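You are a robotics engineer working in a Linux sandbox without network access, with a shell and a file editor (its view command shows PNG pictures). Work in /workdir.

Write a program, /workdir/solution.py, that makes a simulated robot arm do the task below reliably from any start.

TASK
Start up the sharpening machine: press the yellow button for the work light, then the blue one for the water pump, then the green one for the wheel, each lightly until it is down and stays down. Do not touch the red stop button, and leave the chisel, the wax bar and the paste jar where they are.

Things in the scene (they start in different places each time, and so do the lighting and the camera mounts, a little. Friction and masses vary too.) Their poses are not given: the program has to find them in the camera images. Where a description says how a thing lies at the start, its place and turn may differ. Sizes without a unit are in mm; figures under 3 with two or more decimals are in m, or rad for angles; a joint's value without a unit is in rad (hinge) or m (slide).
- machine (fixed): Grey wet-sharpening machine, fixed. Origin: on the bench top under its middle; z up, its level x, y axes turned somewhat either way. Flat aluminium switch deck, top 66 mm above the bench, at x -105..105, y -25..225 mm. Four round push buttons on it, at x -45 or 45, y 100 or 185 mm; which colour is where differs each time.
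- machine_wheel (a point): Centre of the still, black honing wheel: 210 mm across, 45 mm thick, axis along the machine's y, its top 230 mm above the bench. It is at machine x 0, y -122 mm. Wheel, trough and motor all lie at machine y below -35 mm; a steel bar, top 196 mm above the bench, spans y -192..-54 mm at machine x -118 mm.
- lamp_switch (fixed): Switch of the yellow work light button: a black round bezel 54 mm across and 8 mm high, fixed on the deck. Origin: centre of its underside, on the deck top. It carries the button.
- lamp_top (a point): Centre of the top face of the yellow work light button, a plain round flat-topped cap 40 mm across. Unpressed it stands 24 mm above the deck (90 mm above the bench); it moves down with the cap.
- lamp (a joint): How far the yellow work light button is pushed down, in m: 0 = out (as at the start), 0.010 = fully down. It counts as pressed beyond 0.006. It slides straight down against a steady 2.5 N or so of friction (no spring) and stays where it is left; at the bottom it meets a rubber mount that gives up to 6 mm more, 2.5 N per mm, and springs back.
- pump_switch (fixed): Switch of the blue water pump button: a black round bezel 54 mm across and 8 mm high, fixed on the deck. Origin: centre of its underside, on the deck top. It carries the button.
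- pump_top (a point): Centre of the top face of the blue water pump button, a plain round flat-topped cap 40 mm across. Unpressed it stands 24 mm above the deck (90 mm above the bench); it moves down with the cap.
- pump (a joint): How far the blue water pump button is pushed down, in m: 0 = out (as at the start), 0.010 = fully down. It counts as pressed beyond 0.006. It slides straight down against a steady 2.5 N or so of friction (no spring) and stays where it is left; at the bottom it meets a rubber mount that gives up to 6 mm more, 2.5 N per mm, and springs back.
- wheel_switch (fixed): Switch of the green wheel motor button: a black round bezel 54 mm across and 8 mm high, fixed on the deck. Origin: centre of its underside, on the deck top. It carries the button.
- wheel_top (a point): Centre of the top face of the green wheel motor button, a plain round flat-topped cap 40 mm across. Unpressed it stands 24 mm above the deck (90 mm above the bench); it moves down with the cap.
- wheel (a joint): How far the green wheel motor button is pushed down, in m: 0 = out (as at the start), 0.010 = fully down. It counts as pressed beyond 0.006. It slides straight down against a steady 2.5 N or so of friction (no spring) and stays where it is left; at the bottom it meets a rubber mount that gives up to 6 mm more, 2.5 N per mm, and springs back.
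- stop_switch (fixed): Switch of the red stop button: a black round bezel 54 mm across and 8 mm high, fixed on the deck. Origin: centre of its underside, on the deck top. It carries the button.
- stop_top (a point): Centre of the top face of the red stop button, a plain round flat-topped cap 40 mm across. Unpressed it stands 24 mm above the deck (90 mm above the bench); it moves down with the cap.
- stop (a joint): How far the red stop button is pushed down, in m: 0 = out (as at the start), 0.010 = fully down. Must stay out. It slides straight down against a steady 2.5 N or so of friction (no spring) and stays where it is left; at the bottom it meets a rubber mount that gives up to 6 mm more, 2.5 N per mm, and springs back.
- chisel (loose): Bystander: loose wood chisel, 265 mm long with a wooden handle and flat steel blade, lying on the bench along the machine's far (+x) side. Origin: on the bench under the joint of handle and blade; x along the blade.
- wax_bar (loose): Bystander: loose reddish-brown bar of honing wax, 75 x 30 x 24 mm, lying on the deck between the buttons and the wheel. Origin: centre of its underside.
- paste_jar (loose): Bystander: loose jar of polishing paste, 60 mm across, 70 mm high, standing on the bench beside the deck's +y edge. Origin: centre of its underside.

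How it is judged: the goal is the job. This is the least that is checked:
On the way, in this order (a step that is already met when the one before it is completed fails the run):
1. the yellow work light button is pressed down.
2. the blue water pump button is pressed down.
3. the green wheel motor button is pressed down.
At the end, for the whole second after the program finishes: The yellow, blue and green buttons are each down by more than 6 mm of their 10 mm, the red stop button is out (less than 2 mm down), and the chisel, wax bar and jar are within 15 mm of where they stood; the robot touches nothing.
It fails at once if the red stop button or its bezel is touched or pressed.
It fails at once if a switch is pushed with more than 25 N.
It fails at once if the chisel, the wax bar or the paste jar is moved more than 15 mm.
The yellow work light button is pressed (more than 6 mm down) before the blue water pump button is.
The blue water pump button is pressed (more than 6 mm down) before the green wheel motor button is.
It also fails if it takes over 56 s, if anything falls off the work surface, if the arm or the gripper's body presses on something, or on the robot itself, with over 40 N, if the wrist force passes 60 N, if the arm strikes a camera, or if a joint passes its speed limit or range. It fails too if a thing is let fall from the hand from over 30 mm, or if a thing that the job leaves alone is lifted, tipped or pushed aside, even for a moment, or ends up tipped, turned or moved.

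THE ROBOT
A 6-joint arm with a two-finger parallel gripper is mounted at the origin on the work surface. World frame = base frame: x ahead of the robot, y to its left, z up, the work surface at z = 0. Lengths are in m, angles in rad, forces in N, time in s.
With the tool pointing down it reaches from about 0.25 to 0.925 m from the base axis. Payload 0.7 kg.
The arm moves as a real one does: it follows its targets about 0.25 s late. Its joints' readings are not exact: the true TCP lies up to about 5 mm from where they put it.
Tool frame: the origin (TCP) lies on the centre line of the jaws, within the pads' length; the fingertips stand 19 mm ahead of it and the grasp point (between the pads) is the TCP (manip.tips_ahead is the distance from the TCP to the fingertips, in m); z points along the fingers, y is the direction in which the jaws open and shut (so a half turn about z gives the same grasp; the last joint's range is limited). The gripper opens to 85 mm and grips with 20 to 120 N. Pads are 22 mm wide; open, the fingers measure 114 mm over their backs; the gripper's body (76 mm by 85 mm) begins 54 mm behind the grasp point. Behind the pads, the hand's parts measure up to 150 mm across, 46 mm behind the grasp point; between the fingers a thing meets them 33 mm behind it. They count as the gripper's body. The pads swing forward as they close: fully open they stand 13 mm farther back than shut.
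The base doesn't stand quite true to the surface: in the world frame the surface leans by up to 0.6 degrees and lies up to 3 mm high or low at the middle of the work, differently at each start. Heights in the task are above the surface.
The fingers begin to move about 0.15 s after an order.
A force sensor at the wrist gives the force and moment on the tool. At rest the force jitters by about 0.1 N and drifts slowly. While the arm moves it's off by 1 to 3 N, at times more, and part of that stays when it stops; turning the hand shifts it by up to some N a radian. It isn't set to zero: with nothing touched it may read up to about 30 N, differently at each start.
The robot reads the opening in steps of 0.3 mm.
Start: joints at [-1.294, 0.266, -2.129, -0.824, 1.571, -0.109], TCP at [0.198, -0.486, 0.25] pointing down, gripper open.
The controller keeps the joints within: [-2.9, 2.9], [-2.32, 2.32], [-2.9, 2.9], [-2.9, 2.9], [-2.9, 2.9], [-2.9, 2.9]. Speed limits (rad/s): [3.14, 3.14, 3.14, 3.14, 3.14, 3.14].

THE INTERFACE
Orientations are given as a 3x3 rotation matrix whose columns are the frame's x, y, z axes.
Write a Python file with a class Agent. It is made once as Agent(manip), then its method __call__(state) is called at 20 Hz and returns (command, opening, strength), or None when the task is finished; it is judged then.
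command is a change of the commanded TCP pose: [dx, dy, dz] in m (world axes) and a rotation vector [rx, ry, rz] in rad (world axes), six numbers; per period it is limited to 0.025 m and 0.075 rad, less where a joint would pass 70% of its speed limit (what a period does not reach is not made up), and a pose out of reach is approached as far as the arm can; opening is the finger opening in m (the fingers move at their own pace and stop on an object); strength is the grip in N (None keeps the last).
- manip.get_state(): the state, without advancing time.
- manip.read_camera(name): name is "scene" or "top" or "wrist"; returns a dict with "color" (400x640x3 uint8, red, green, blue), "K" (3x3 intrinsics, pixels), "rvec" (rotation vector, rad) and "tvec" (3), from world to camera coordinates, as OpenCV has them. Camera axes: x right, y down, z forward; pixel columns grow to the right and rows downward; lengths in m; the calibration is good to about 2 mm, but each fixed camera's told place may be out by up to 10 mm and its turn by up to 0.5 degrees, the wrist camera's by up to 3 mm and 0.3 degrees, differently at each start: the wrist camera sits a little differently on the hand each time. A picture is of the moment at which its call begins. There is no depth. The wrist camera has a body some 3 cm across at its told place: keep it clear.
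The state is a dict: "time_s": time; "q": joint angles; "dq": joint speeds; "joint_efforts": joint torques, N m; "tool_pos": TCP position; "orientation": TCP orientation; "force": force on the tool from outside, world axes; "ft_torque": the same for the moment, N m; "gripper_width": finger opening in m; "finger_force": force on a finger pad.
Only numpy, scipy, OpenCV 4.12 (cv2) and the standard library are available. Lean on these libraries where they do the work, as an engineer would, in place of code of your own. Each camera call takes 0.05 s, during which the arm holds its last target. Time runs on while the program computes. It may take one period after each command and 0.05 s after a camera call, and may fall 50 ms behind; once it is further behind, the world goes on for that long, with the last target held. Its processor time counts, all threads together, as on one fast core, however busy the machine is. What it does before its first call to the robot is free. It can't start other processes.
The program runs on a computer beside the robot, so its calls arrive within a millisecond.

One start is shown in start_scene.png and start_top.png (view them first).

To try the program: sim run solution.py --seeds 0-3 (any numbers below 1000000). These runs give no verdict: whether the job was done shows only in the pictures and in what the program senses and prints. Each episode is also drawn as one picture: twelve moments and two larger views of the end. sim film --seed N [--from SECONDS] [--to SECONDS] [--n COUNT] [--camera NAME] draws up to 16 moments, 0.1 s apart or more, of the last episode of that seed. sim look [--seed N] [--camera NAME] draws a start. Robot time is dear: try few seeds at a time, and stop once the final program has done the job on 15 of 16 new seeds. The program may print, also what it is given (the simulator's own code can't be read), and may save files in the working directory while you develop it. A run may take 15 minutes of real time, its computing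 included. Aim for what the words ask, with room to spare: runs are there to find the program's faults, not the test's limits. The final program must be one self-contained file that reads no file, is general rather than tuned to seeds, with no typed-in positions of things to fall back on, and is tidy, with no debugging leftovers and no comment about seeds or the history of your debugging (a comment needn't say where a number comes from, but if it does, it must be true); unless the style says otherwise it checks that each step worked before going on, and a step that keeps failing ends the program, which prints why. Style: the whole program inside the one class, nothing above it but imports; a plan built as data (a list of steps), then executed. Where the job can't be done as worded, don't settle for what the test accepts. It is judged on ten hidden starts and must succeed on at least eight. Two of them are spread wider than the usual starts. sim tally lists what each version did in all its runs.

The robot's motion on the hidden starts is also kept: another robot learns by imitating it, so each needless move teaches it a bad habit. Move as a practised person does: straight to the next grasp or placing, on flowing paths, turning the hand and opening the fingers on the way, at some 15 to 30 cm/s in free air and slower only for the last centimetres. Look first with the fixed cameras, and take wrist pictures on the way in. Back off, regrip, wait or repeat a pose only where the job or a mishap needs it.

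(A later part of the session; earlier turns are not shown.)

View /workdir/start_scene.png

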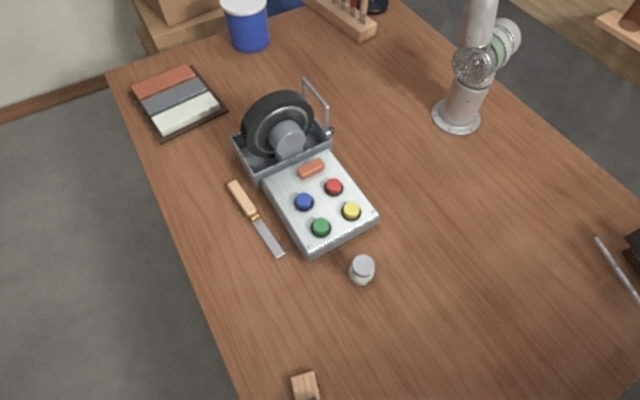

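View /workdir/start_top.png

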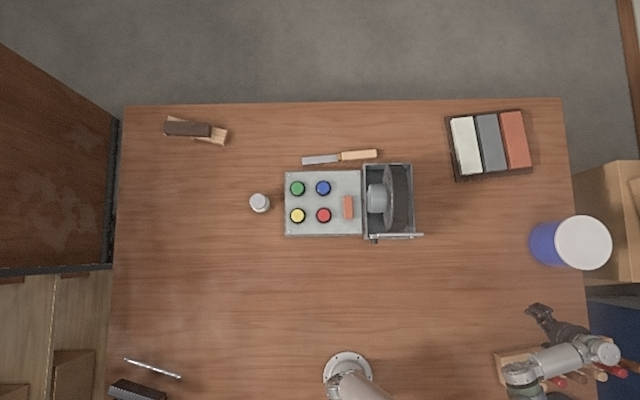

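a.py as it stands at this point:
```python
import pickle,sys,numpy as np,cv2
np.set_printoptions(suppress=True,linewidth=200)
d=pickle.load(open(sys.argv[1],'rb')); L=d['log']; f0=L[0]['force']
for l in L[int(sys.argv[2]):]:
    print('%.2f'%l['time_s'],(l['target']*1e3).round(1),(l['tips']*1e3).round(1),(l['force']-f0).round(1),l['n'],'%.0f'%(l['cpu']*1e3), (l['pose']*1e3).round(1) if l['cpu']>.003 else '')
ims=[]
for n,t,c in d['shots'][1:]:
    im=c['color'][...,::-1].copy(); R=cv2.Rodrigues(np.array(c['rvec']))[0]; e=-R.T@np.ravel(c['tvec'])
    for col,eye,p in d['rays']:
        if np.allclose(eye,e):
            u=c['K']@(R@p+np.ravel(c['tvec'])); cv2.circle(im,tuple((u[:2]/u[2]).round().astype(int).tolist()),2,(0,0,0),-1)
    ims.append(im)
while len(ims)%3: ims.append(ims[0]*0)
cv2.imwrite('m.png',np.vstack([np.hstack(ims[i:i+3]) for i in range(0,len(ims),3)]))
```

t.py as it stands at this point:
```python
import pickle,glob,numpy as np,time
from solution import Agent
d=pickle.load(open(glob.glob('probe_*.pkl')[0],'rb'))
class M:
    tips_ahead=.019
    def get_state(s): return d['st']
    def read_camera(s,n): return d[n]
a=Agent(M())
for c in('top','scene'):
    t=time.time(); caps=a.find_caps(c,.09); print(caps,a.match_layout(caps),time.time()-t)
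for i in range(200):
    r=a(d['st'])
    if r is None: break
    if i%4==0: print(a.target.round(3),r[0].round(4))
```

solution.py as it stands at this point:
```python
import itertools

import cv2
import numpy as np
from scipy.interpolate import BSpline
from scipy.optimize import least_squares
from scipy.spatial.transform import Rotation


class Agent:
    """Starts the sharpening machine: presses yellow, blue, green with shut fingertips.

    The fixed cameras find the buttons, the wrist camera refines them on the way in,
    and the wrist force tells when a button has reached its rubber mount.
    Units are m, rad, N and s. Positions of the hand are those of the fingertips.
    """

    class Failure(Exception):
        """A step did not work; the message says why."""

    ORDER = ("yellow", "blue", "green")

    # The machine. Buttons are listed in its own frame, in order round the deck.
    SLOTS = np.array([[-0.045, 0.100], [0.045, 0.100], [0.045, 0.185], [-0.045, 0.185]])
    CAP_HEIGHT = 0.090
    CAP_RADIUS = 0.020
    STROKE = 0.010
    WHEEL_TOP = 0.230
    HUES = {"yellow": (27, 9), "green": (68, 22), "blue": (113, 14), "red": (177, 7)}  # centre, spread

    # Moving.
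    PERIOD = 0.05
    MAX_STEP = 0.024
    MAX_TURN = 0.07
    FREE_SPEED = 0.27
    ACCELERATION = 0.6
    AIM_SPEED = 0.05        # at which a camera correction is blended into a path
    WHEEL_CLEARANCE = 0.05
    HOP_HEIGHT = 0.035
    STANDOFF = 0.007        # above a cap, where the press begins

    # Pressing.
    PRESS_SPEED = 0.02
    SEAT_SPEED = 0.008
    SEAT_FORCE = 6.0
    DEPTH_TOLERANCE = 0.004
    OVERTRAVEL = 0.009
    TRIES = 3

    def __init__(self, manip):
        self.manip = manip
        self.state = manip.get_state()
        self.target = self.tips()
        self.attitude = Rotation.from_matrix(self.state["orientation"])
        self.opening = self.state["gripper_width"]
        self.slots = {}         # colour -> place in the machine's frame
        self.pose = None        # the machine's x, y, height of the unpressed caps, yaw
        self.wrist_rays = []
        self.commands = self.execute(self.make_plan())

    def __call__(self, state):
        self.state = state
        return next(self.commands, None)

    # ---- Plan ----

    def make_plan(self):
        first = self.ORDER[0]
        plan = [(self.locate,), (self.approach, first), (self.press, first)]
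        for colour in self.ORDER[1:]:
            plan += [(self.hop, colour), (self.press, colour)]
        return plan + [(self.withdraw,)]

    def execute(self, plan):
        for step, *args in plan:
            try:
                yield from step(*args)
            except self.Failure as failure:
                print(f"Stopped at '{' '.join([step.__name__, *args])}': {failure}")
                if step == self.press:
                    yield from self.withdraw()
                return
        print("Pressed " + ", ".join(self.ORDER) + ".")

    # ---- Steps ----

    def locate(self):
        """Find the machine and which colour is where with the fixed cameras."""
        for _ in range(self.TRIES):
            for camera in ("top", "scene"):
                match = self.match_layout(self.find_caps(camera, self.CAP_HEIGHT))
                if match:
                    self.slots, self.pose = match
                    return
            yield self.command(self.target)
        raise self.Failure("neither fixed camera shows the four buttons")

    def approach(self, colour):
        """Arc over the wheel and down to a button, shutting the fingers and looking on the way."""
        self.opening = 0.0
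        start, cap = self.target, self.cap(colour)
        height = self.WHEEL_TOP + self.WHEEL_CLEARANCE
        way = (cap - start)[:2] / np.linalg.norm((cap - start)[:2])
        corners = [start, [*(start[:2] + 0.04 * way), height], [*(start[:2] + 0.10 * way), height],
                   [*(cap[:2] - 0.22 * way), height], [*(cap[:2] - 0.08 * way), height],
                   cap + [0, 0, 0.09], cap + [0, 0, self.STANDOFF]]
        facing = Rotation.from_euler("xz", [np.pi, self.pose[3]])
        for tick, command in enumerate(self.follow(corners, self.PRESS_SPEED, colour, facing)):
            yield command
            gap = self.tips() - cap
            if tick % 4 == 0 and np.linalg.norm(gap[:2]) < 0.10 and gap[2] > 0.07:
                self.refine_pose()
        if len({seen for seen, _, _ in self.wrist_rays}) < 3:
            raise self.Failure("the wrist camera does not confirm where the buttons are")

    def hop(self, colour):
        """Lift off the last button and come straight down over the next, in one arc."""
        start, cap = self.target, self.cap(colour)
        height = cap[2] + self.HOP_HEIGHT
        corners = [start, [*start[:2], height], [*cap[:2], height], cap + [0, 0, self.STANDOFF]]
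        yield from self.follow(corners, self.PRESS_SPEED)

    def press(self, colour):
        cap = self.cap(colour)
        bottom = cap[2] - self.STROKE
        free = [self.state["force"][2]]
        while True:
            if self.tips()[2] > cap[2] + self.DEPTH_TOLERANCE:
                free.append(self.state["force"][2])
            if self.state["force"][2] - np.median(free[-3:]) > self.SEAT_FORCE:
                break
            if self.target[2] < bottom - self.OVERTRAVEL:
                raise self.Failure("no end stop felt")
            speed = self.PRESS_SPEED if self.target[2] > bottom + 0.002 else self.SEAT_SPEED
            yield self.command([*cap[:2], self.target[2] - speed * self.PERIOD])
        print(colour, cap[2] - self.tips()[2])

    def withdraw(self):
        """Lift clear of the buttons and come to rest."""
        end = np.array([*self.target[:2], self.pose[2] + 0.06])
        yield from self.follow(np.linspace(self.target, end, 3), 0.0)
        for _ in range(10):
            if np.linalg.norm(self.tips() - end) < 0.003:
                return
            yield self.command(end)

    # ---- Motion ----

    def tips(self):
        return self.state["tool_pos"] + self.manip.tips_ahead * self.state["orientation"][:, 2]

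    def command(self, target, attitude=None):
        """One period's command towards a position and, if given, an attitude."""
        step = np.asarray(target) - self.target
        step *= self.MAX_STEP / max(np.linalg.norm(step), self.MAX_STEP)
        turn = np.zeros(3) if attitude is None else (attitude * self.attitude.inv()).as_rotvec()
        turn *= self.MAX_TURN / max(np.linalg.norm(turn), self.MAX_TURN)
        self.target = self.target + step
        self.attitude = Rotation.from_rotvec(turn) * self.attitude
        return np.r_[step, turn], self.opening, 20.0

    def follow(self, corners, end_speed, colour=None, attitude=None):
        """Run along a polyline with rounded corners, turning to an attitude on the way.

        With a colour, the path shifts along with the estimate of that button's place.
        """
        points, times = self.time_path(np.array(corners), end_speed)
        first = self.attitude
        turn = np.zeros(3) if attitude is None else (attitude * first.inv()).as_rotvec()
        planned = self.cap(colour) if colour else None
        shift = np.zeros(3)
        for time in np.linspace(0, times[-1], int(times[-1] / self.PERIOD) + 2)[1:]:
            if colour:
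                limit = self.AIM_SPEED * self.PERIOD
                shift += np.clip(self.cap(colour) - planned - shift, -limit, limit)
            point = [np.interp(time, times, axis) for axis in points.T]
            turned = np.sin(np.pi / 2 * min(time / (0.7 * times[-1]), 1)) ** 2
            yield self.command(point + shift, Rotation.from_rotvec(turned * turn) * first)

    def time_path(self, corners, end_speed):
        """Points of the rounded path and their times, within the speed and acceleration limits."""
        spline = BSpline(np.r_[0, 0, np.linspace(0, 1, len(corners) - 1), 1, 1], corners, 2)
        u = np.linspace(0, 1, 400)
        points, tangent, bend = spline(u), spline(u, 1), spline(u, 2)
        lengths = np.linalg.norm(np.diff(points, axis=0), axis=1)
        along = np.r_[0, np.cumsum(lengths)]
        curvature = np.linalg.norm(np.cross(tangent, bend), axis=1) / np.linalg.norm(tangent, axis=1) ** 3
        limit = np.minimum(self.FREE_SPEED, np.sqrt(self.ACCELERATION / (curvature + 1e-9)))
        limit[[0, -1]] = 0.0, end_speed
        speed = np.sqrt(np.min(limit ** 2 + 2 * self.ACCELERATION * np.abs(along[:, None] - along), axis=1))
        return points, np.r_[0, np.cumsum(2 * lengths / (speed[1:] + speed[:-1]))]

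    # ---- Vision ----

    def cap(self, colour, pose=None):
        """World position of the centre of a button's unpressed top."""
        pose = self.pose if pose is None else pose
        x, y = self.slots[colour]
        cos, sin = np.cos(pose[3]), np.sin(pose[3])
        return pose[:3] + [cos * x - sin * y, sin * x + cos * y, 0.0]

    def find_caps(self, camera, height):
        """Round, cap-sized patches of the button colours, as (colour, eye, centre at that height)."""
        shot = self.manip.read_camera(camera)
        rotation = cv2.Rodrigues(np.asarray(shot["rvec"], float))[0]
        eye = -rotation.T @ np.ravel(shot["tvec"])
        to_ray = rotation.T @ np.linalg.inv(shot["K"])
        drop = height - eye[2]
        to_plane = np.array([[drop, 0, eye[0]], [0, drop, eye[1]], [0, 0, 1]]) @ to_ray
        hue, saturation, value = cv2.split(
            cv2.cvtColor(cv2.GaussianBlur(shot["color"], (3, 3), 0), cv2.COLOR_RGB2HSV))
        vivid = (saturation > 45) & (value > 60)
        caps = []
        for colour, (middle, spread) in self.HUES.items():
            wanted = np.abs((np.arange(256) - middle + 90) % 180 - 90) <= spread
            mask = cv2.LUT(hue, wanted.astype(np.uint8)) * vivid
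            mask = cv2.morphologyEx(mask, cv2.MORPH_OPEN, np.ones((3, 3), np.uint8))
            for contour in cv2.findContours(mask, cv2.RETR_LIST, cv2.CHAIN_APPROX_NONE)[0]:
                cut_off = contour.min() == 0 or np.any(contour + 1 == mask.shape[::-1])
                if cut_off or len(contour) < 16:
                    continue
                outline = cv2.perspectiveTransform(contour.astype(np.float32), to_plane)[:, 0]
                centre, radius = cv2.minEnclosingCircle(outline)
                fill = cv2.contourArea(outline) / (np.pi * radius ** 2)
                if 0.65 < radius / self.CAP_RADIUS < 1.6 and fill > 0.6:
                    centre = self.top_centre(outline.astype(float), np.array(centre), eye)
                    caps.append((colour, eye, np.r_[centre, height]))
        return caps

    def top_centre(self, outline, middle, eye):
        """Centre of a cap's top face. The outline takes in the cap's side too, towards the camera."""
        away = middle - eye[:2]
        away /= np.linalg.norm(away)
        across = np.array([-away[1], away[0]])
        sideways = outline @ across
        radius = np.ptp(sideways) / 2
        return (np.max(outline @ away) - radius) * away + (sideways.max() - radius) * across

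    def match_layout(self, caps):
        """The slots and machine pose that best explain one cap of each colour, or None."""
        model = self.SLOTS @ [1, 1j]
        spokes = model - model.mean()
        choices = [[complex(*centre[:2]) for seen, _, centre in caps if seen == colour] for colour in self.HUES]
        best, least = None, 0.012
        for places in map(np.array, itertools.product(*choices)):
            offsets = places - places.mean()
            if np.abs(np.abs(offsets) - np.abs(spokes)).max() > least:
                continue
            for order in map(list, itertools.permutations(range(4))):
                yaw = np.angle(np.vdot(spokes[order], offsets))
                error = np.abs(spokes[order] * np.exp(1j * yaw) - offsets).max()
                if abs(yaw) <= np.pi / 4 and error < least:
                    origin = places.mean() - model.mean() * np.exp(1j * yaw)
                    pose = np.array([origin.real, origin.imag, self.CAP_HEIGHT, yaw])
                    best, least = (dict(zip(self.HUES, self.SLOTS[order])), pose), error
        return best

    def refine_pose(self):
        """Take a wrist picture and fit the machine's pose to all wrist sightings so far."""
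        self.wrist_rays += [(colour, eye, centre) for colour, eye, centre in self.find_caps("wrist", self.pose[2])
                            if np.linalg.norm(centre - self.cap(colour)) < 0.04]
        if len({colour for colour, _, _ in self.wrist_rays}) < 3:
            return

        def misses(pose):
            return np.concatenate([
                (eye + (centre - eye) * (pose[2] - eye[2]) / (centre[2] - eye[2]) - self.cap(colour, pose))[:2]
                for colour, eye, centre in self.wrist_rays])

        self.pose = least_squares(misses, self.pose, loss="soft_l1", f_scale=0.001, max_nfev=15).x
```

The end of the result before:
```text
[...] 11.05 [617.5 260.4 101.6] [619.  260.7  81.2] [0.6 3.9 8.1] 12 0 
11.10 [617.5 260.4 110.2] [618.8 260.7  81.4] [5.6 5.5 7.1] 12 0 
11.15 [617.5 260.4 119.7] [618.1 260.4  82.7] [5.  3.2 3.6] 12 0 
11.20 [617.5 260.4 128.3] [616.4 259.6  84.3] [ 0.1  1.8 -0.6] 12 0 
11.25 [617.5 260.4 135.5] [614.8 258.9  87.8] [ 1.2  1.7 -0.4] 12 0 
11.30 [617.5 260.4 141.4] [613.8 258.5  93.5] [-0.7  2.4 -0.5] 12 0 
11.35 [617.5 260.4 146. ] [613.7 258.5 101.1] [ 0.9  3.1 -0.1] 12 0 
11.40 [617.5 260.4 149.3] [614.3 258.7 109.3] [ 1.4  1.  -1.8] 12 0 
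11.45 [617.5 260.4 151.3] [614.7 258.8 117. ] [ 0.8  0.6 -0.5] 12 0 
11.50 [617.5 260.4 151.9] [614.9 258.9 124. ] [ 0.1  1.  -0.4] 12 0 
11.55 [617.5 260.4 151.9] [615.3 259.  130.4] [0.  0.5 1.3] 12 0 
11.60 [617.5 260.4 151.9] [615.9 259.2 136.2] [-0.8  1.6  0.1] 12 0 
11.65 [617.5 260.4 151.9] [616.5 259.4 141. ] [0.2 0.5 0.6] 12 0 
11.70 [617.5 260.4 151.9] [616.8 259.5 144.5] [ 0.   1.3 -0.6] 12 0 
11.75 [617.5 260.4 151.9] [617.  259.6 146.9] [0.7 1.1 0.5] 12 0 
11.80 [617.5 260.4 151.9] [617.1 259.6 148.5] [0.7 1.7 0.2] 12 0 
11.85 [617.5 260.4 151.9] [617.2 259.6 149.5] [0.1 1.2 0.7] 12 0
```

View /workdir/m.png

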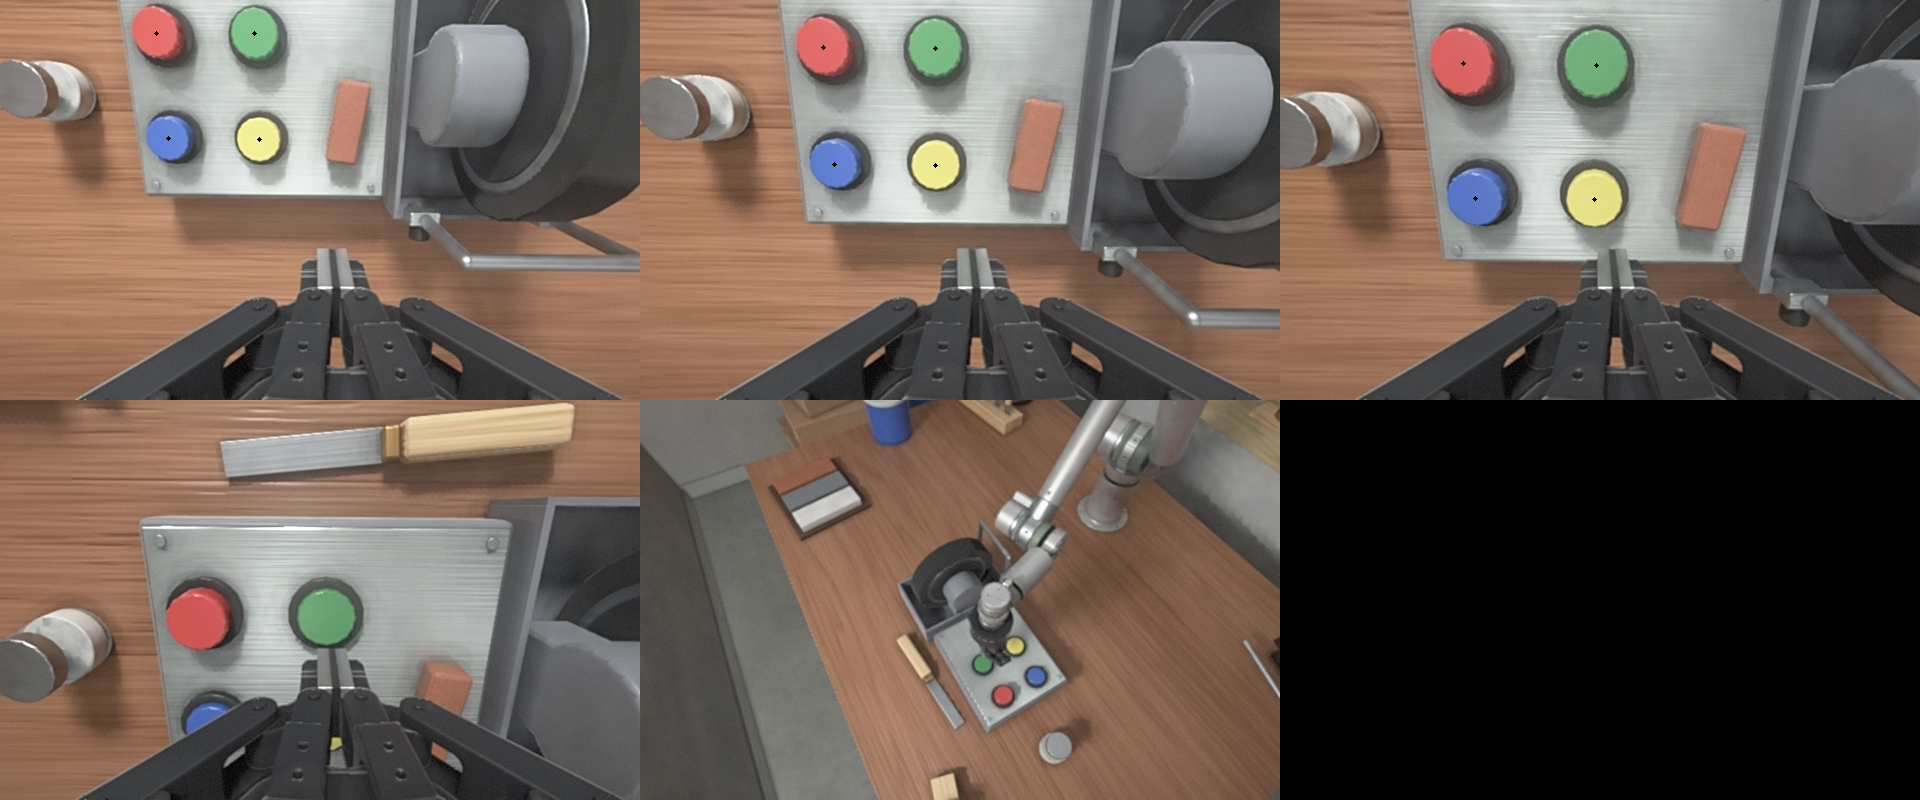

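```bash
cd /workdir; python3 a.py log_83415.pkl 45 | awk 'NR%3==0' | cut -c1-130 | head -40
```

View /workdir/m.png

View /workdir/pics/film_3_0.png

```text
2.40 [568.4 -99.7 275.9] [ 515.6 -156.1  285.1] [-1.5 -0.7 -1.3] 0 0 
2.55 [594.1 -72.9 261. ] [ 543.4 -127.3  284.3] [-1.9 -0.3  0.3] 0 0 
2.70 [615.3 -50.8 235.3] [569.7 -98.9 277. ] [-1.8  1.1 -1.1] 0 1 
2.85 [630.8 -34.6 202.1] [594.3 -73.2 260.9] [-0.7 -1.5  1.5] 0 0 
3.05 [635.7 -25.3 166.8] [619.1 -46.6 226.9] [-1.7 -1.4  1.3] 4 0 
3.25 [639.5 -21.3 133.5] [634.8 -31.8 193.4] [-0.8 -0.6  0.7] 8 0 
3.40 [640.4 -20.1 110.4] [640.  -25.5 166.4] [-2.3 -1.1  0.9] 10 19 [ 564.4  -99.    93.8 -343.9]
3.60 [640.5 -20.  100.8] [643.  -21.5 134.5] [-2.3 -0.  -1.6] 10 0 
3.75 [640.5 -20.   97.8] [642.6 -20.6 116.8] [-1.6 -0.3 -0.6] 10 0 
3.90 [640.5 -20.   94.8] [641.5 -20.3 105.5] [-1.4 -0.7 -1.1] 10 0 
4.05 [640.5 -20.   91.8] [641.1 -20.3  99.8] [-1.5 -0.3  0. ] 10 0 
4.20 [640.5 -20.   88.8] [641.  -20.3  95.9] [-1.8 -0.5  2.6] 10 0 
4.35 [640.5 -20.   85.8] [641.  -20.3  92.8] [-2.8 -0.2  2.2] 10 0 
4.50 [640.5 -20.   84.6] [641.  -20.3  89.6] [-2.   0.6  2.5] 10 0 
4.65 [640.5 -20.   83.4] [641.  -20.3  87. ] [-1.2  0.8  2.4] 10 0 
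4.80 [640.5 -20.   82.2] [641.  -20.3  85.5] [-1.8  1.   3.6] 10 0 
4.95 [640.5 -20.   82.1] [641.  -20.3  84.5] [-3.1  1.7  6.3] 10 3 [ 564.4  -99.    93.8 -343.9]
5.10 [639.8 -19.7  92.7] [641.1 -20.2  83.8] [-4.2  0.5  7.7] 10 0 
5.25 [633.2 -17.4 112.6] [640.9 -20.2  84.3] [ 1.4 -1.2  6.1] 10 0 
5.40 [617.9 -11.9 125.4] [636.2 -19.4  93. ] [-2.3  0.4 -2.1] 10 0 
5.55 [591.6  -2.5 128.6] [629.  -16.3 111.6] [-1.3  0.1  1.8] 10 1 
5.70 [567.6   6.1 122.6] [611.2 -10.  122.8] [-1.3 -1.   1.2] 10 0 
5.85 [557.1   9.9 109.9] [588.2  -1.6 125. ] [-1.4 -0.9  0. ] 10 0 
6.00 [555.8  10.4 100.8] [569.6   5.1 119.2] [-0.8  0.5  0.3] 10 0 
6.15 [555.8  10.4  97.8] [561.    8.4 113. ] [-2.2 -0.   0.7] 10 0 
6.30 [555.8  10.4  94.8] [557.5   9.4 104.7] [-2.4 -1.1 -0.1] 10 0 
6.45 [555.8  10.4  91.8] [556.4   9.7  99.2] [-1.7 -0.1 -0.2] 10 0 
6.60 [555.8  10.4  88.8] [556.1   9.8  95.5] [-2.9 -0.3  2.7] 10 0 
6.75 [555.8  10.4  85.8] [556.1   9.9  92.5] [-2.7 -0.8  2.8] 10 0 
6.90 [555.8  10.4  84.6] [556.1   9.9  89.4] [-2.6 -1.1  3.5] 10 0 
7.05 [555.8  10.4  83.4] [556.1   9.9  86.9] [-1.6 -1.7  2.7] 10 0 
7.20 [555.8  10.4  82.2] [556.1   9.9  85.4] [-2.1 -1.3  3.7] 10 0 
7.35 [555.8  10.4  82.2] [556.2   9.9  84.3] [-2.9 -1.4  6.5] 10 3 
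7.50 [556.7  10.8  92.9] [556.2   9.9  83.5] [-3.9 -1.6  7.9] 10 0 
7.65 [564.9  14.4 111.8] [555.9   9.9  84.2] [ 4.4 -2.4  5.6] 10 0 
7.80 [583.7  22.6 124.6] [554.6  12.1  91.7] [-1.9  0.4 -0.3] 10 0 
7.95 [615.6  36.6 128.8] [566.1  16.6 106.8] [-2.6 -0.1  0.8] 10 0 
8.10 [647.1  50.4 124.8] [587.9  25.4 119.2] [-2.2 -0.5  1.2] 10 0 
8.25 [664.6  58.1 114.4] [617.8  37.8 125.2] [-0.9 -1.3  0.2] 10 0 
8.40 [669.1  60.  102.5] [643.1  49.2 121.1] [-1.1 -0.7  1.6] 10 0
```

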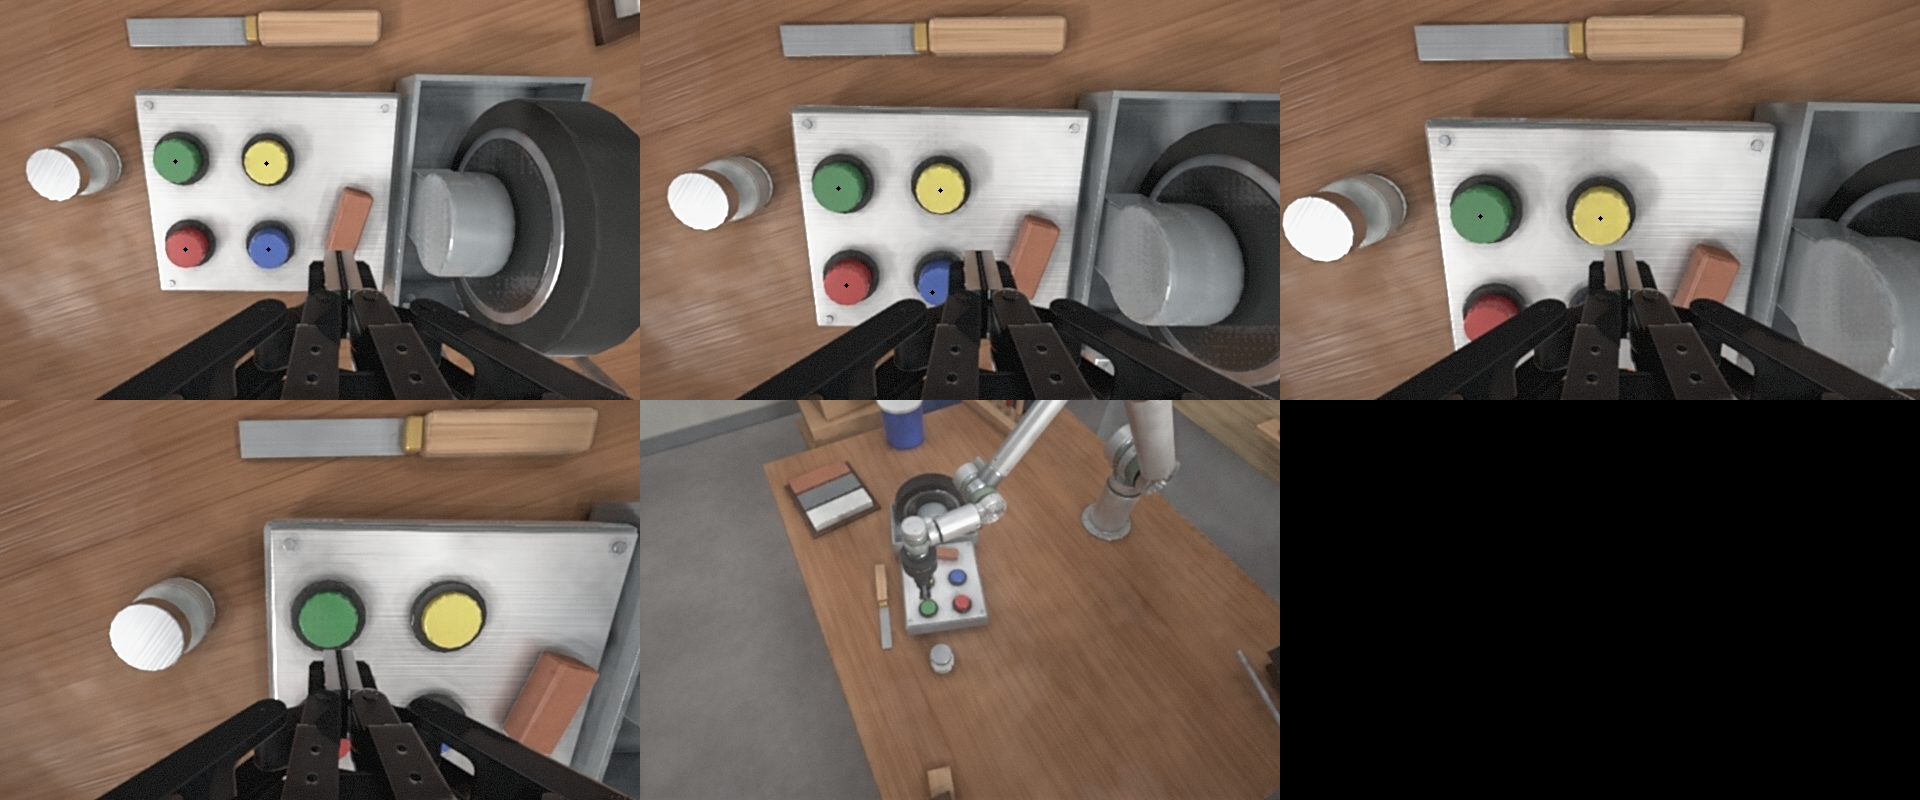

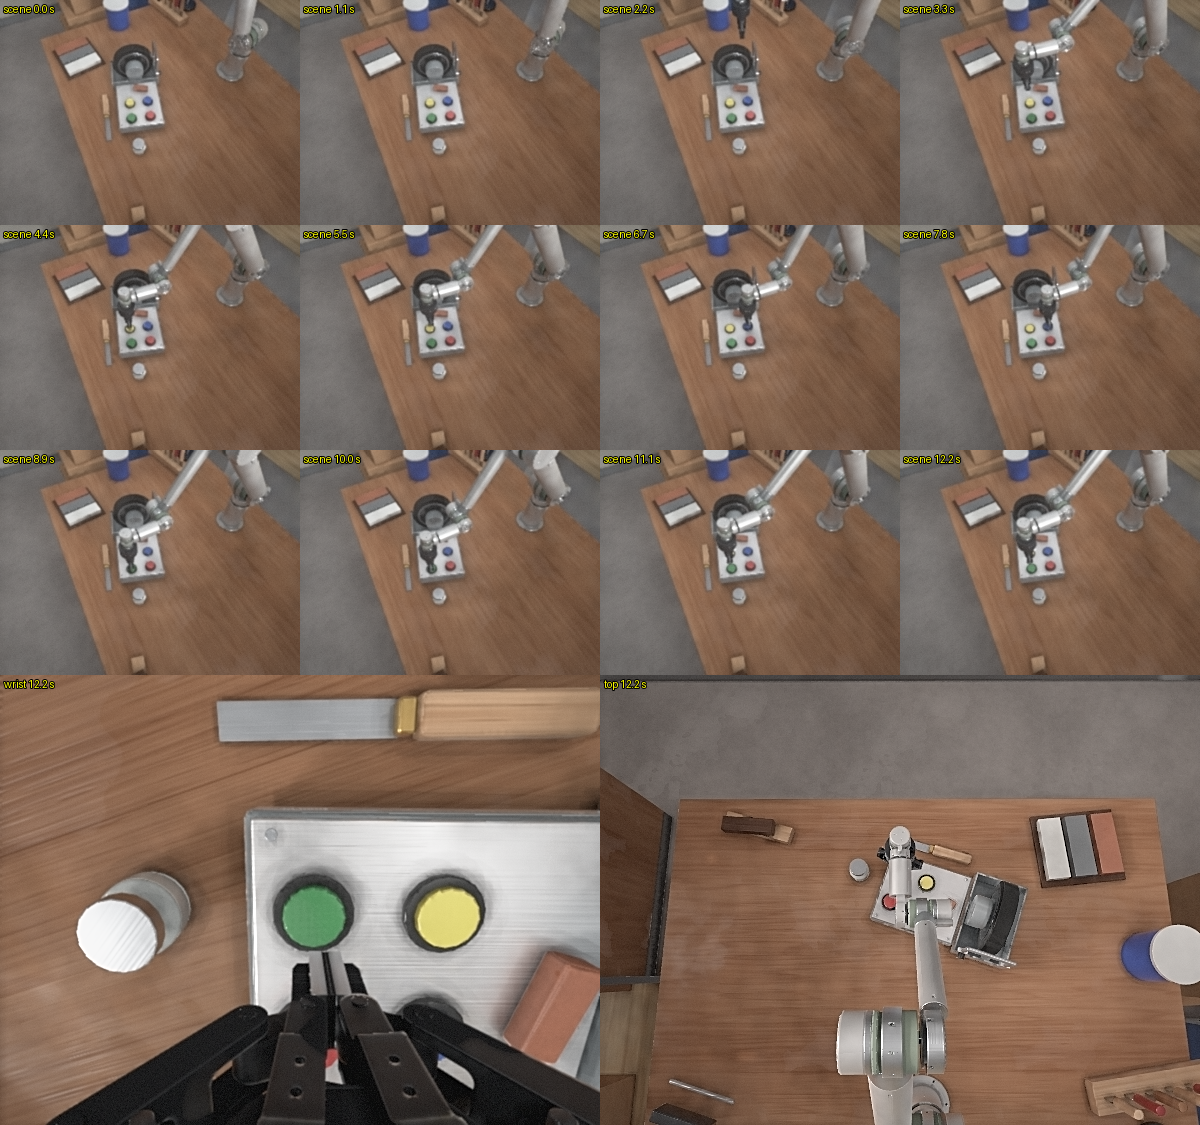

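```bash
cd /workdir; cat > ed.py <<'E'
s=open('solution.py').read()
def rep(a,b):
    global s
    assert s.count(a)==1,a
    s=s.replace(a,b)
def between(a,b,new):
    global s
    i=s.index(a); j=s.index(b,i) if b else len(s)
    s=s[:i]+new+s[j:]
between('    HUES =','    # Moving.','''
    # Seeing. Hues are OpenCV's, as (centre, spread).
    HUES = {"yellow": (27, 9), "green": (68, 22), "blue": (113, 14), "red": (177, 7)}
    # Share of its enclosing circle that a cap must fill: strict where the fingers may hide part of it.
    ROUNDNESS = {"top": 0.6, "scene": 0.6, "wrist": 0.82}
    LAYOUT_TOLERANCE = 0.012
    MAX_CORRECTION = 0.04

''')
between('    HOP_HEIGHT','    def __init__','''    HOP_HEIGHT = 0.035      # this and the next three are heights above the unpressed caps
    REST_HEIGHT = 0.06
    LOOK_HEIGHT = 0.13
    STANDOFF = 0.007

    # Pressing.
    PRESS_SPEED = 0.02
    SEAT_SPEED = 0.008
    SEAT_FORCE = 6.0        # well above the sliding friction: only the rubber mount gives this
    JAM_FORCE = 9.0
    DEPTH_TOLERANCE = 0.005
    TRIES = 3

''')
rep('''        self.wrist_rays = []
''','''        self.wrist_rays = []    # (colour, eye, a point on the line of sight to the cap's centre)
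        self.pressed = []
''')
between('    def make_plan','    def hop','''    def make_plan(self):
        """The steps, as (action, its arguments, what to do before trying it again)."""
        plan = [(self.locate, (), self.pause)]
        for colour in self.ORDER:
            travel = self.approach if colour == self.ORDER[0] else self.hop
            plan += [(travel, (colour,), None), (self.press, (colour,), self.realign)]
        return plan + [(self.withdraw, (), None)]

    def execute(self, plan):
        """Yield the commands of each step in turn; give up on a step that keeps failing."""
        for action, args, remedy in plan:
            for attempt in range(1, self.TRIES + 1):
                try:
                    yield from action(*args)
                    break
                except self.Failure as failure:
                    print(action.__name__, *args, f"failed (try {attempt}): {failure}")
                if remedy is None or attempt == self.TRIES:
                    print("Giving up; pressed so far:", ", ".join(self.pressed) or "nothing")
                    if action == self.press:
                        yield from self.withdraw()
                    return
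                yield from remedy(*args)
        print("Done; pressed:", ", ".join(self.pressed))

    # ---- Steps ----

    def locate(self):
        """Find the machine, and which colour is where, with a fixed camera."""
        for camera in ("top", "scene"):
            match = self.match_layout(self.find_caps(camera, self.CAP_HEIGHT))
            if match:
                self.slots, self.pose = match
                return []
        raise self.Failure("neither fixed camera shows the four buttons")

    def pause(self):
        yield self.command(self.target)

    def approach(self, colour):
        """Arc over the wheel and down to a button, shutting the fingers and looking on the way."""
        self.opening = 0.0
        start, cap = self.target, self.cap(colour)
        height = self.WHEEL_TOP + self.WHEEL_CLEARANCE
        way = (cap - start)[:2] / max(np.linalg.norm((cap - start)[:2]), 0.42)
        corners = [start, [*(start[:2] + 0.07 * way), height], [*(start[:2] + 0.15 * way), height],
                   [*(cap[:2] - 0.22 * way), height], [*(cap[:2] - 0.08 * way), height],
                   cap + [0, 0, 0.09], cap + [0, 0, self.STANDOFF]]
        facing = Rotation.from_euler("xz", [np.pi, self.pose[3]])
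        for tick, command in enumerate(self.follow(corners, self.PRESS_SPEED, colour, facing)):
            yield command
            gap = self.tips() - cap
            if tick % 4 == 0 and np.linalg.norm(gap[:2]) < 0.10 and gap[2] > 0.07:
                self.refine_pose()

''')
between('    def press(','    def withdraw','''    def press(self, colour):
        """Push down until the rubber mount is felt, and check that it is at the end of the stroke."""
        cap = self.cap(colour)
        if not self.confirmed():
            raise self.Failure("the wrist camera has not seen enough of the buttons")
        free = [self.state["force"][2]]
        while True:
            gap = self.tips() - cap
            depth = -gap[2]
            if gap[2] > self.STANDOFF:
                free.append(self.state["force"][2])
            elif np.linalg.norm(gap[:2]) > self.CAP_RADIUS / 2 or self.state["gripper_width"] > 0.005:
                raise self.Failure("the fingertips are not together over the cap")
            load = self.state["force"][2] - np.median(free[-5:])
            if depth > self.STROKE + self.DEPTH_TOLERANCE or cap[2] - self.target[2] > 2 * self.STROKE:
                raise self.Failure("the button's end stop was not felt")
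            if load > self.SEAT_FORCE and depth > self.STROKE - self.DEPTH_TOLERANCE:
                self.pressed.append(colour)
                return
            if load > self.JAM_FORCE:
                raise self.Failure("the fingers were blocked before the button was down")
            speed = self.PRESS_SPEED if cap[2] - self.target[2] < 0.8 * self.STROKE else self.SEAT_SPEED
            yield self.command([*cap[:2], self.target[2] - speed * self.PERIOD])

    def realign(self, colour):
        """After a failed press: rise, look afresh with the wrist camera and come down again."""
        yield from self.lift(self.LOOK_HEIGHT)
        self.wrist_rays = []
        self.refine_pose()
        cap = self.cap(colour)
        corners = [self.target, cap + [0, 0, self.REST_HEIGHT], cap + [0, 0, self.STANDOFF]]
        yield from self.follow(corners, self.PRESS_SPEED)

''')
between('    def withdraw','    def command','''    def withdraw(self):
        yield from self.lift(self.REST_HEIGHT)

    # ---- Motion ----

    def tips(self):
        return self.state["tool_pos"] + self.manip.tips_ahead * self.state["orientation"][:, 2]

    def lift(self, height):
        """Rise straight to a height above the caps and let the arm catch up."""
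        end = np.array([*self.target[:2], self.pose[2] + height])
        yield from self.follow(np.linspace(self.target, end, 3), 0.0)
        for _ in range(10):
            if np.linalg.norm(self.tips() - end) < 0.003:
                return
            yield self.command(end)

''')
rep('fill > 0.6','fill > self.ROUNDNESS[camera]')
rep('None, 0.012','None, self.LAYOUT_TOLERANCE')
rep('self.opening, 20.0','self.opening, self.GRIP')
rep('    PRESS_SPEED = 0.02\n','    GRIP = 20.0\n    PRESS_SPEED = 0.02\n')
between('    def refine_pose',None,'''    def confirmed(self):
        """Whether the wrist camera has seen enough buttons to fix the machine's pose."""
        return len({colour for colour, _, _ in self.wrist_rays}) >= 2

    def refine_pose(self):
        """Take a wrist picture and fit the machine's pose to all wrist sightings so far."""
        for colour, eye, centre in self.find_caps("wrist", self.pose[2]):
            if np.linalg.norm(centre - self.cap(colour)) < self.MAX_CORRECTION:
                self.wrist_rays.append((colour, eye, centre))
        if self.confirmed():
            self.pose = least_squares(self.misses, self.pose, loss="soft_l1", f_scale=0.001, max_nfev=15).x

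    def misses(self, pose):
        """How far the wrist sightings pass from the caps of a machine with this pose."""
        misses = []
        for colour, eye, centre in self.wrist_rays:
            top = self.cap(colour, pose) - [0, 0, self.STROKE * (colour in self.pressed)]
            hit = eye + (centre - eye) * (top[2] - eye[2]) / (centre[2] - eye[2])
            misses.extend((hit - top)[:2])
        return np.array(misses)
''')
open('solution.py','w').write(s)
E
python3 ed.py
mkdir -p lk; for s in $(seq 10 33); do for c in top scene; do sim look --seed $s --camera $c >/dev/null; mv pics/look_$s.png lk/${c}_$s.png; done; done
cat > t.py <<'E'
import pickle,glob,numpy as np,time,cv2
src=open('solution.py').read()
exec(src)
d=pickle.load(open(glob.glob('probe_*.pkl')[0],'rb'))
class M:
    tips_ahead=.019
    def get_state(s): return d['st']
    def read_camera(s,n): return d[n]
a=Agent(M())
for s in range(10,34):
    o=[]
    for c in('top','scene'):
        im=cv2.imread(f'lk/{c}_{s}.png')[...,::-1].copy(); ok=''
        for g in ([.55]*3,[1.4]*3,[1.1,1,.88],[.9,1,1.12],[1,1,1]):
            d[c]['color']=np.clip(im*np.array(g),0,255).astype(np.uint8)
            caps=a.find_caps(c,.09); m=a.match_layout(caps); ok+='+' if m else '-'
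        o.append((ok,len(caps),m and m[1].round(2)))
    print(s,o)
exec(src.replace("                if 0.65 <","                if .65<radius/.02<1.6: print(colour,round(radius*1e3,1),round(fill,2),end='; ')\n                if 0.65 <"))
a=Agent(M())
for f in glob.glob('log_*'):
    for n,t,c in pickle.load(open(f,'rb'))['shots']:
        if n=='wrist': d[n]=c; a.find_caps(n,.092); print()
E
python3 t.py
```

```text
mv: cannot stat 'pics/look_10.png': No such file or directory
mv: cannot stat 'pics/look_11.png': No such file or directory
mv: cannot stat 'pics/look_12.png': No such file or directory
mv: cannot stat 'pics/look_13.png': No such file or directory
mv: cannot stat 'pics/look_14.png': No such file or directory
mv: cannot stat 'pics/look_15.png': No such file or directory
mv: cannot stat 'pics/look_16.png': No such file or directory
mv: cannot stat 'pics/look_17.png': No such file or directory
mv: cannot stat 'pics/look_18.png': No such file or directory
mv: cannot stat 'pics/look_19.png': No such file or directory
mv: cannot stat 'pics/look_20.png': No such file or directory
mv: cannot stat 'pics/look_21.png': No such file or directory
mv: cannot stat 'pics/look_22.png': No such file or directory
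mv: cannot stat 'pics/look_23.png': No such file or directory
mv: cannot stat 'pics/look_24.png': No such file or directory
mv: cannot stat 'pics/look_25.png': No such file or directory
mv: cannot stat 'pics/look_26.png': No such file or directory
mv: cannot stat 'pics/look_27.png': No such file or directory
mv: cannot stat 'pics/look_28.png': No such file or directory
mv: cannot stat 'pics/look_29.png': No such file or directory
mv: cannot stat 'pics/look_30.png': No such file or directory
mv: cannot stat 'pics/look_31.png': No such file or directory
mv: cannot stat 'pics/look_32.png': No such file or directory
mv: cannot stat 'pics/look_33.png': No such file or directory
[ WARN:0@0.376] global loadsave.cpp:275 findDecoder imread_('lk/scene_10.png'): can't open/read file: check file path/integrity
Traceback (most recent call last):
  File "/workdir/t.py", line 13, in <module>
    im=cv2.imread(f'lk/{c}_{s}.png')[...,::-1].copy(); ok=''
       ~~~~~~~~~~~~~~~~~~~~~~~~~~~~~^^^^^^^^^^
TypeError: 'NoneType' object is not subscriptable
```

```bash
cd /workdir; ls pics lk; sim look --seed 10 --camera scene
```

```text
lk:
top_10.png
top_11.png
top_12.png
top_13.png
top_14.png
top_15.png
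top_16.png
top_17.png
top_18.png
top_19.png
top_20.png
top_21.png
top_22.png
top_23.png
top_24.png
top_25.png
top_26.png
top_27.png
top_28.png
top_29.png
top_30.png
top_31.png
top_32.png
top_33.png

pics:
film_3_0.png
film_3_1.png
look_1.png
look_2.png
look_3.png
look_34.png
look_35.png
look_36.png
look_37.png
look_38.png
look_39.png
look_4.png
look_40.png
look_41.png
look_42.png
look_43.png
look_44.png
look_45.png
look_46.png
look_47.png
look_48.png
look_49.png
look_5.png
look_50.png
look_51.png
look_52.png
look_53.png
look_54.png
look_55.png
look_56.png
look_57.png
look_6.png
look_7.png
look_8.png
look_9.png
picture: /workdir/pics/look_58.png
```

```bash
cd /workdir; for n in $(seq 10 33); do mv lk/top_$n.png pics/look_$n.png; done
for s in $(seq 10 33); do n=$((10+2*(s-10))); cp pics/look_$n.png lk/top_$s.png; cp pics/look_$((n+1)).png lk/scene_$s.png; done; python3 t.py
```

```text
10 [('++--+', 4, array([ 0.51, -0.13,  0.09, -0.65])), ('++--+', 4, array([ 0.46, -0.14,  0.09, -0.64]))]
11 [('+-+-+', 4, array([ 0.52, -0.13,  0.09, -0.25])), ('++--+', 4, array([ 0.53, -0.11,  0.09, -0.24]))]
12 [('+++-+', 4, array([ 0.51,  0.02,  0.09, -0.51])), ('++--+', 4, array([ 0.49,  0.05,  0.09, -0.52]))]
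13 [('++--+', 4, array([ 0.6 , -0.08,  0.09, -0.11])), ('++--+', 4, array([ 0.61, -0.06,  0.09, -0.03]))]
14 [('+++-+', 4, array([ 0.49, -0.11,  0.09, -0.26])), ('+----', 3, None)]
15 [('++-++', 4, array([ 0.53, -0.06,  0.09, -0.57])), ('++--+', 4, array([ 0.5 , -0.04,  0.09, -0.54]))]
16 [('+++-+', 4, array([0.51, 0.05, 0.09, 0.45])), ('++--+', 4, array([0.49, 0.09, 0.09, 0.48]))]
17 [('+++-+', 4, array([ 0.62, -0.06,  0.09, -0.03])), ('++--+', 4, array([ 0.64, -0.04,  0.09,  0.08]))]
18 [('+++-+', 4, array([0.55, 0.02, 0.09, 0.11])), ('++--+', 4, array([0.52, 0.05, 0.09, 0.16]))]
19 [('++--+', 4, array([ 0.56,  0.09,  0.09, -0.21])), ('+++-+', 4, array([ 0.55,  0.1 ,  0.09, -0.14]))]
20 [('+++-+', 4, array([0.63, 0.02, 0.09, 0.3 ])), ('++--+', 4, array([0.59, 0.02, 0.09, 0.33]))]
21 [('++--+', 4, array([ 0.56, -0.01,  0.09, -0.49])), ('+++-+', 4, array([ 0.56, -0.03,  0.09, -0.43]))]
22 [('+++-+', 4, array([ 0.64, -0.04,  0.09,  0.09])), ('++--+', 4, array([0.63, 0.01, 0.09, 0.09]))]
23 [('+++-+', 5, array([ 0.56, -0.06,  0.09, -0.59])), ('+++-+', 4, array([ 0.56, -0.02,  0.09, -0.58]))]
24 [('+++-+', 4, array([ 0.58, -0.12,  0.09, -0.37])), ('++--+', 4, array([ 0.56, -0.08,  0.09, -0.38]))]
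25 [('++--+', 4, array([ 0.61, -0.14,  0.09,  0.2 ])), ('++--+', 4, array([ 0.58, -0.11,  0.09,  0.16]))]
26 [('+++-+', 4, array([0.63, 0.  , 0.09, 0.39])), ('++--+', 4, array([0.62, 0.06, 0.09, 0.45]))]
27 [('+++-+', 4, array([ 0.58, -0.12,  0.09, -0.16])), ('++--+', 4, array([ 0.56, -0.07,  0.09, -0.12]))]
28 [('+++-+', 4, array([0.51, 0.01, 0.09, 0.12])), ('+++-+', 4, array([0.53, 0.03, 0.09, 0.16]))]
29 [('+++-+', 4, array([ 0.55,  0.06,  0.09, -0.14])), ('+++-+', 4, array([ 0.54,  0.13,  0.09, -0.12]))]
30 [('+++-+', 4, array([ 0.47, -0.08,  0.09, -0.34])), ('++--+', 4, array([ 0.48, -0.06,  0.09, -0.34]))]
31 [('+++-+', 5, array([ 0.57, -0.06,  0.09,  0.19])), ('+++-+', 4, array([ 0.61, -0.06,  0.09,  0.31]))]
32 [('+++-+', 4, array([ 0.63, -0.01,  0.09,  0.32])), ('+++-+', 4, array([0.59, 0.  , 0.09, 0.37]))]
33 [('+++-+', 4, array([0.6 , 0.02, 0.09, 0.09])), ('+++-+', 4, array([0.56, 0.06, 0.09, 0.13]))]
yellow 22.9 0.91; green 22.4 0.89; blue 23.8 0.88; red 24.4 0.86; 
yellow 22.5 0.92; green 22.2 0.9; blue 24.1 0.61; red 25.0 0.84; 
yellow 22.7 0.91; green 22.5 0.88; red 25.1 0.55; 
yellow 21.9 0.91; green 20.7 0.93; 
yellow 23.0 0.94; green 21.7 0.92; blue 24.2 0.88; red 24.5 0.87; 
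yellow 22.9 0.94; green 21.3 0.93; blue 23.8 0.89; red 23.5 0.91; 
yellow 23.2 0.91; green 21.1 0.94; blue 24.1 0.86; red 23.2 0.91; 
green 20.8 0.92; blue 20.7 0.43; red 24.5 0.84;
```

```bash
cd /workdir; cat > t2.py <<'E'
exec(open('t.py').read().split('for s in')[0])
from collections import Counter
C=Counter(); H={}
for s in range(10,34):
    for c in('top','scene'):
        im=cv2.imread(f'lk/{c}_{s}.png')[...,::-1].copy()
        for g in ([1.1,1,.88],[.9,1,1.12],[1,1,1]):
            d[c]['color']=np.clip(im*np.array(g),0,255).astype(np.uint8)
            caps=a.find_caps(c,.09)
            for k in set(a.HUES)-{x[0] for x in caps}: C[(g[0],c,k)]+=1
        R=cv2.Rodrigues(np.array(d[c]['rvec']))[0]; h=cv2.cvtColor(cv2.blur(im,(5,5)),cv2.COLOR_RGB2HSV)
        for k,e,p in caps:
            u=d[c]['K']@(R@p+np.ravel(d[c]['tvec'])); u=(u[:2]/u[2]).round().astype(int); v=h[u[1],u[0]].astype(int); v[0]=(v[0]+20)%180-20; H.setdefault((c,k),[]).append(v)
print(C)
for k,v in H.items(): print(k,np.min(v,0),np.median(v,0),np.max(v,0))
cv2.imwrite('m.png',cv2.resize(cv2.imread('lk/scene_14.png'),None,fx=2,fy=2))
E
python3 t2.py
```

View /workdir/m.png

```text
Counter({(1.1, 'scene', 'yellow'): 10, (0.9, 'top', 'yellow'): 8, (1.1, 'top', 'green'): 6, (0.9, 'top', 'blue'): 6, (0.9, 'scene', 'yellow'): 4, (0.9, 'scene', 'green'): 1, (1, 'scene', 'yellow'): 1, (1.1, 'top', 'blue'): 1, (0.9, 'scene', 'blue'): 1})
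('top', 'yellow') [18 80 92] [ 23. 108. 207.] [ 27 115 223]
('top', 'green') [ 59  65 129] [ 64.   81.5 153. ] [ 65  93 168]
('top', 'blue') [112  85  66] [113. 123. 166.] [115 135 199]
('top', 'red') [  0 123 171] [  1. 133. 186.] [  1 143 208]
('scene', 'yellow') [ 21 106 199] [ 26. 119. 222.] [ 29 126 233]
('scene', 'green') [ 63  72 124] [ 65.  97. 159.] [ 66 108 178]
('scene', 'blue') [112 109 151] [112.  132.5 176. ] [114 148 204]
('scene', 'red') [  0 119 170] [  0. 141. 188.] [  1 152 212]
```

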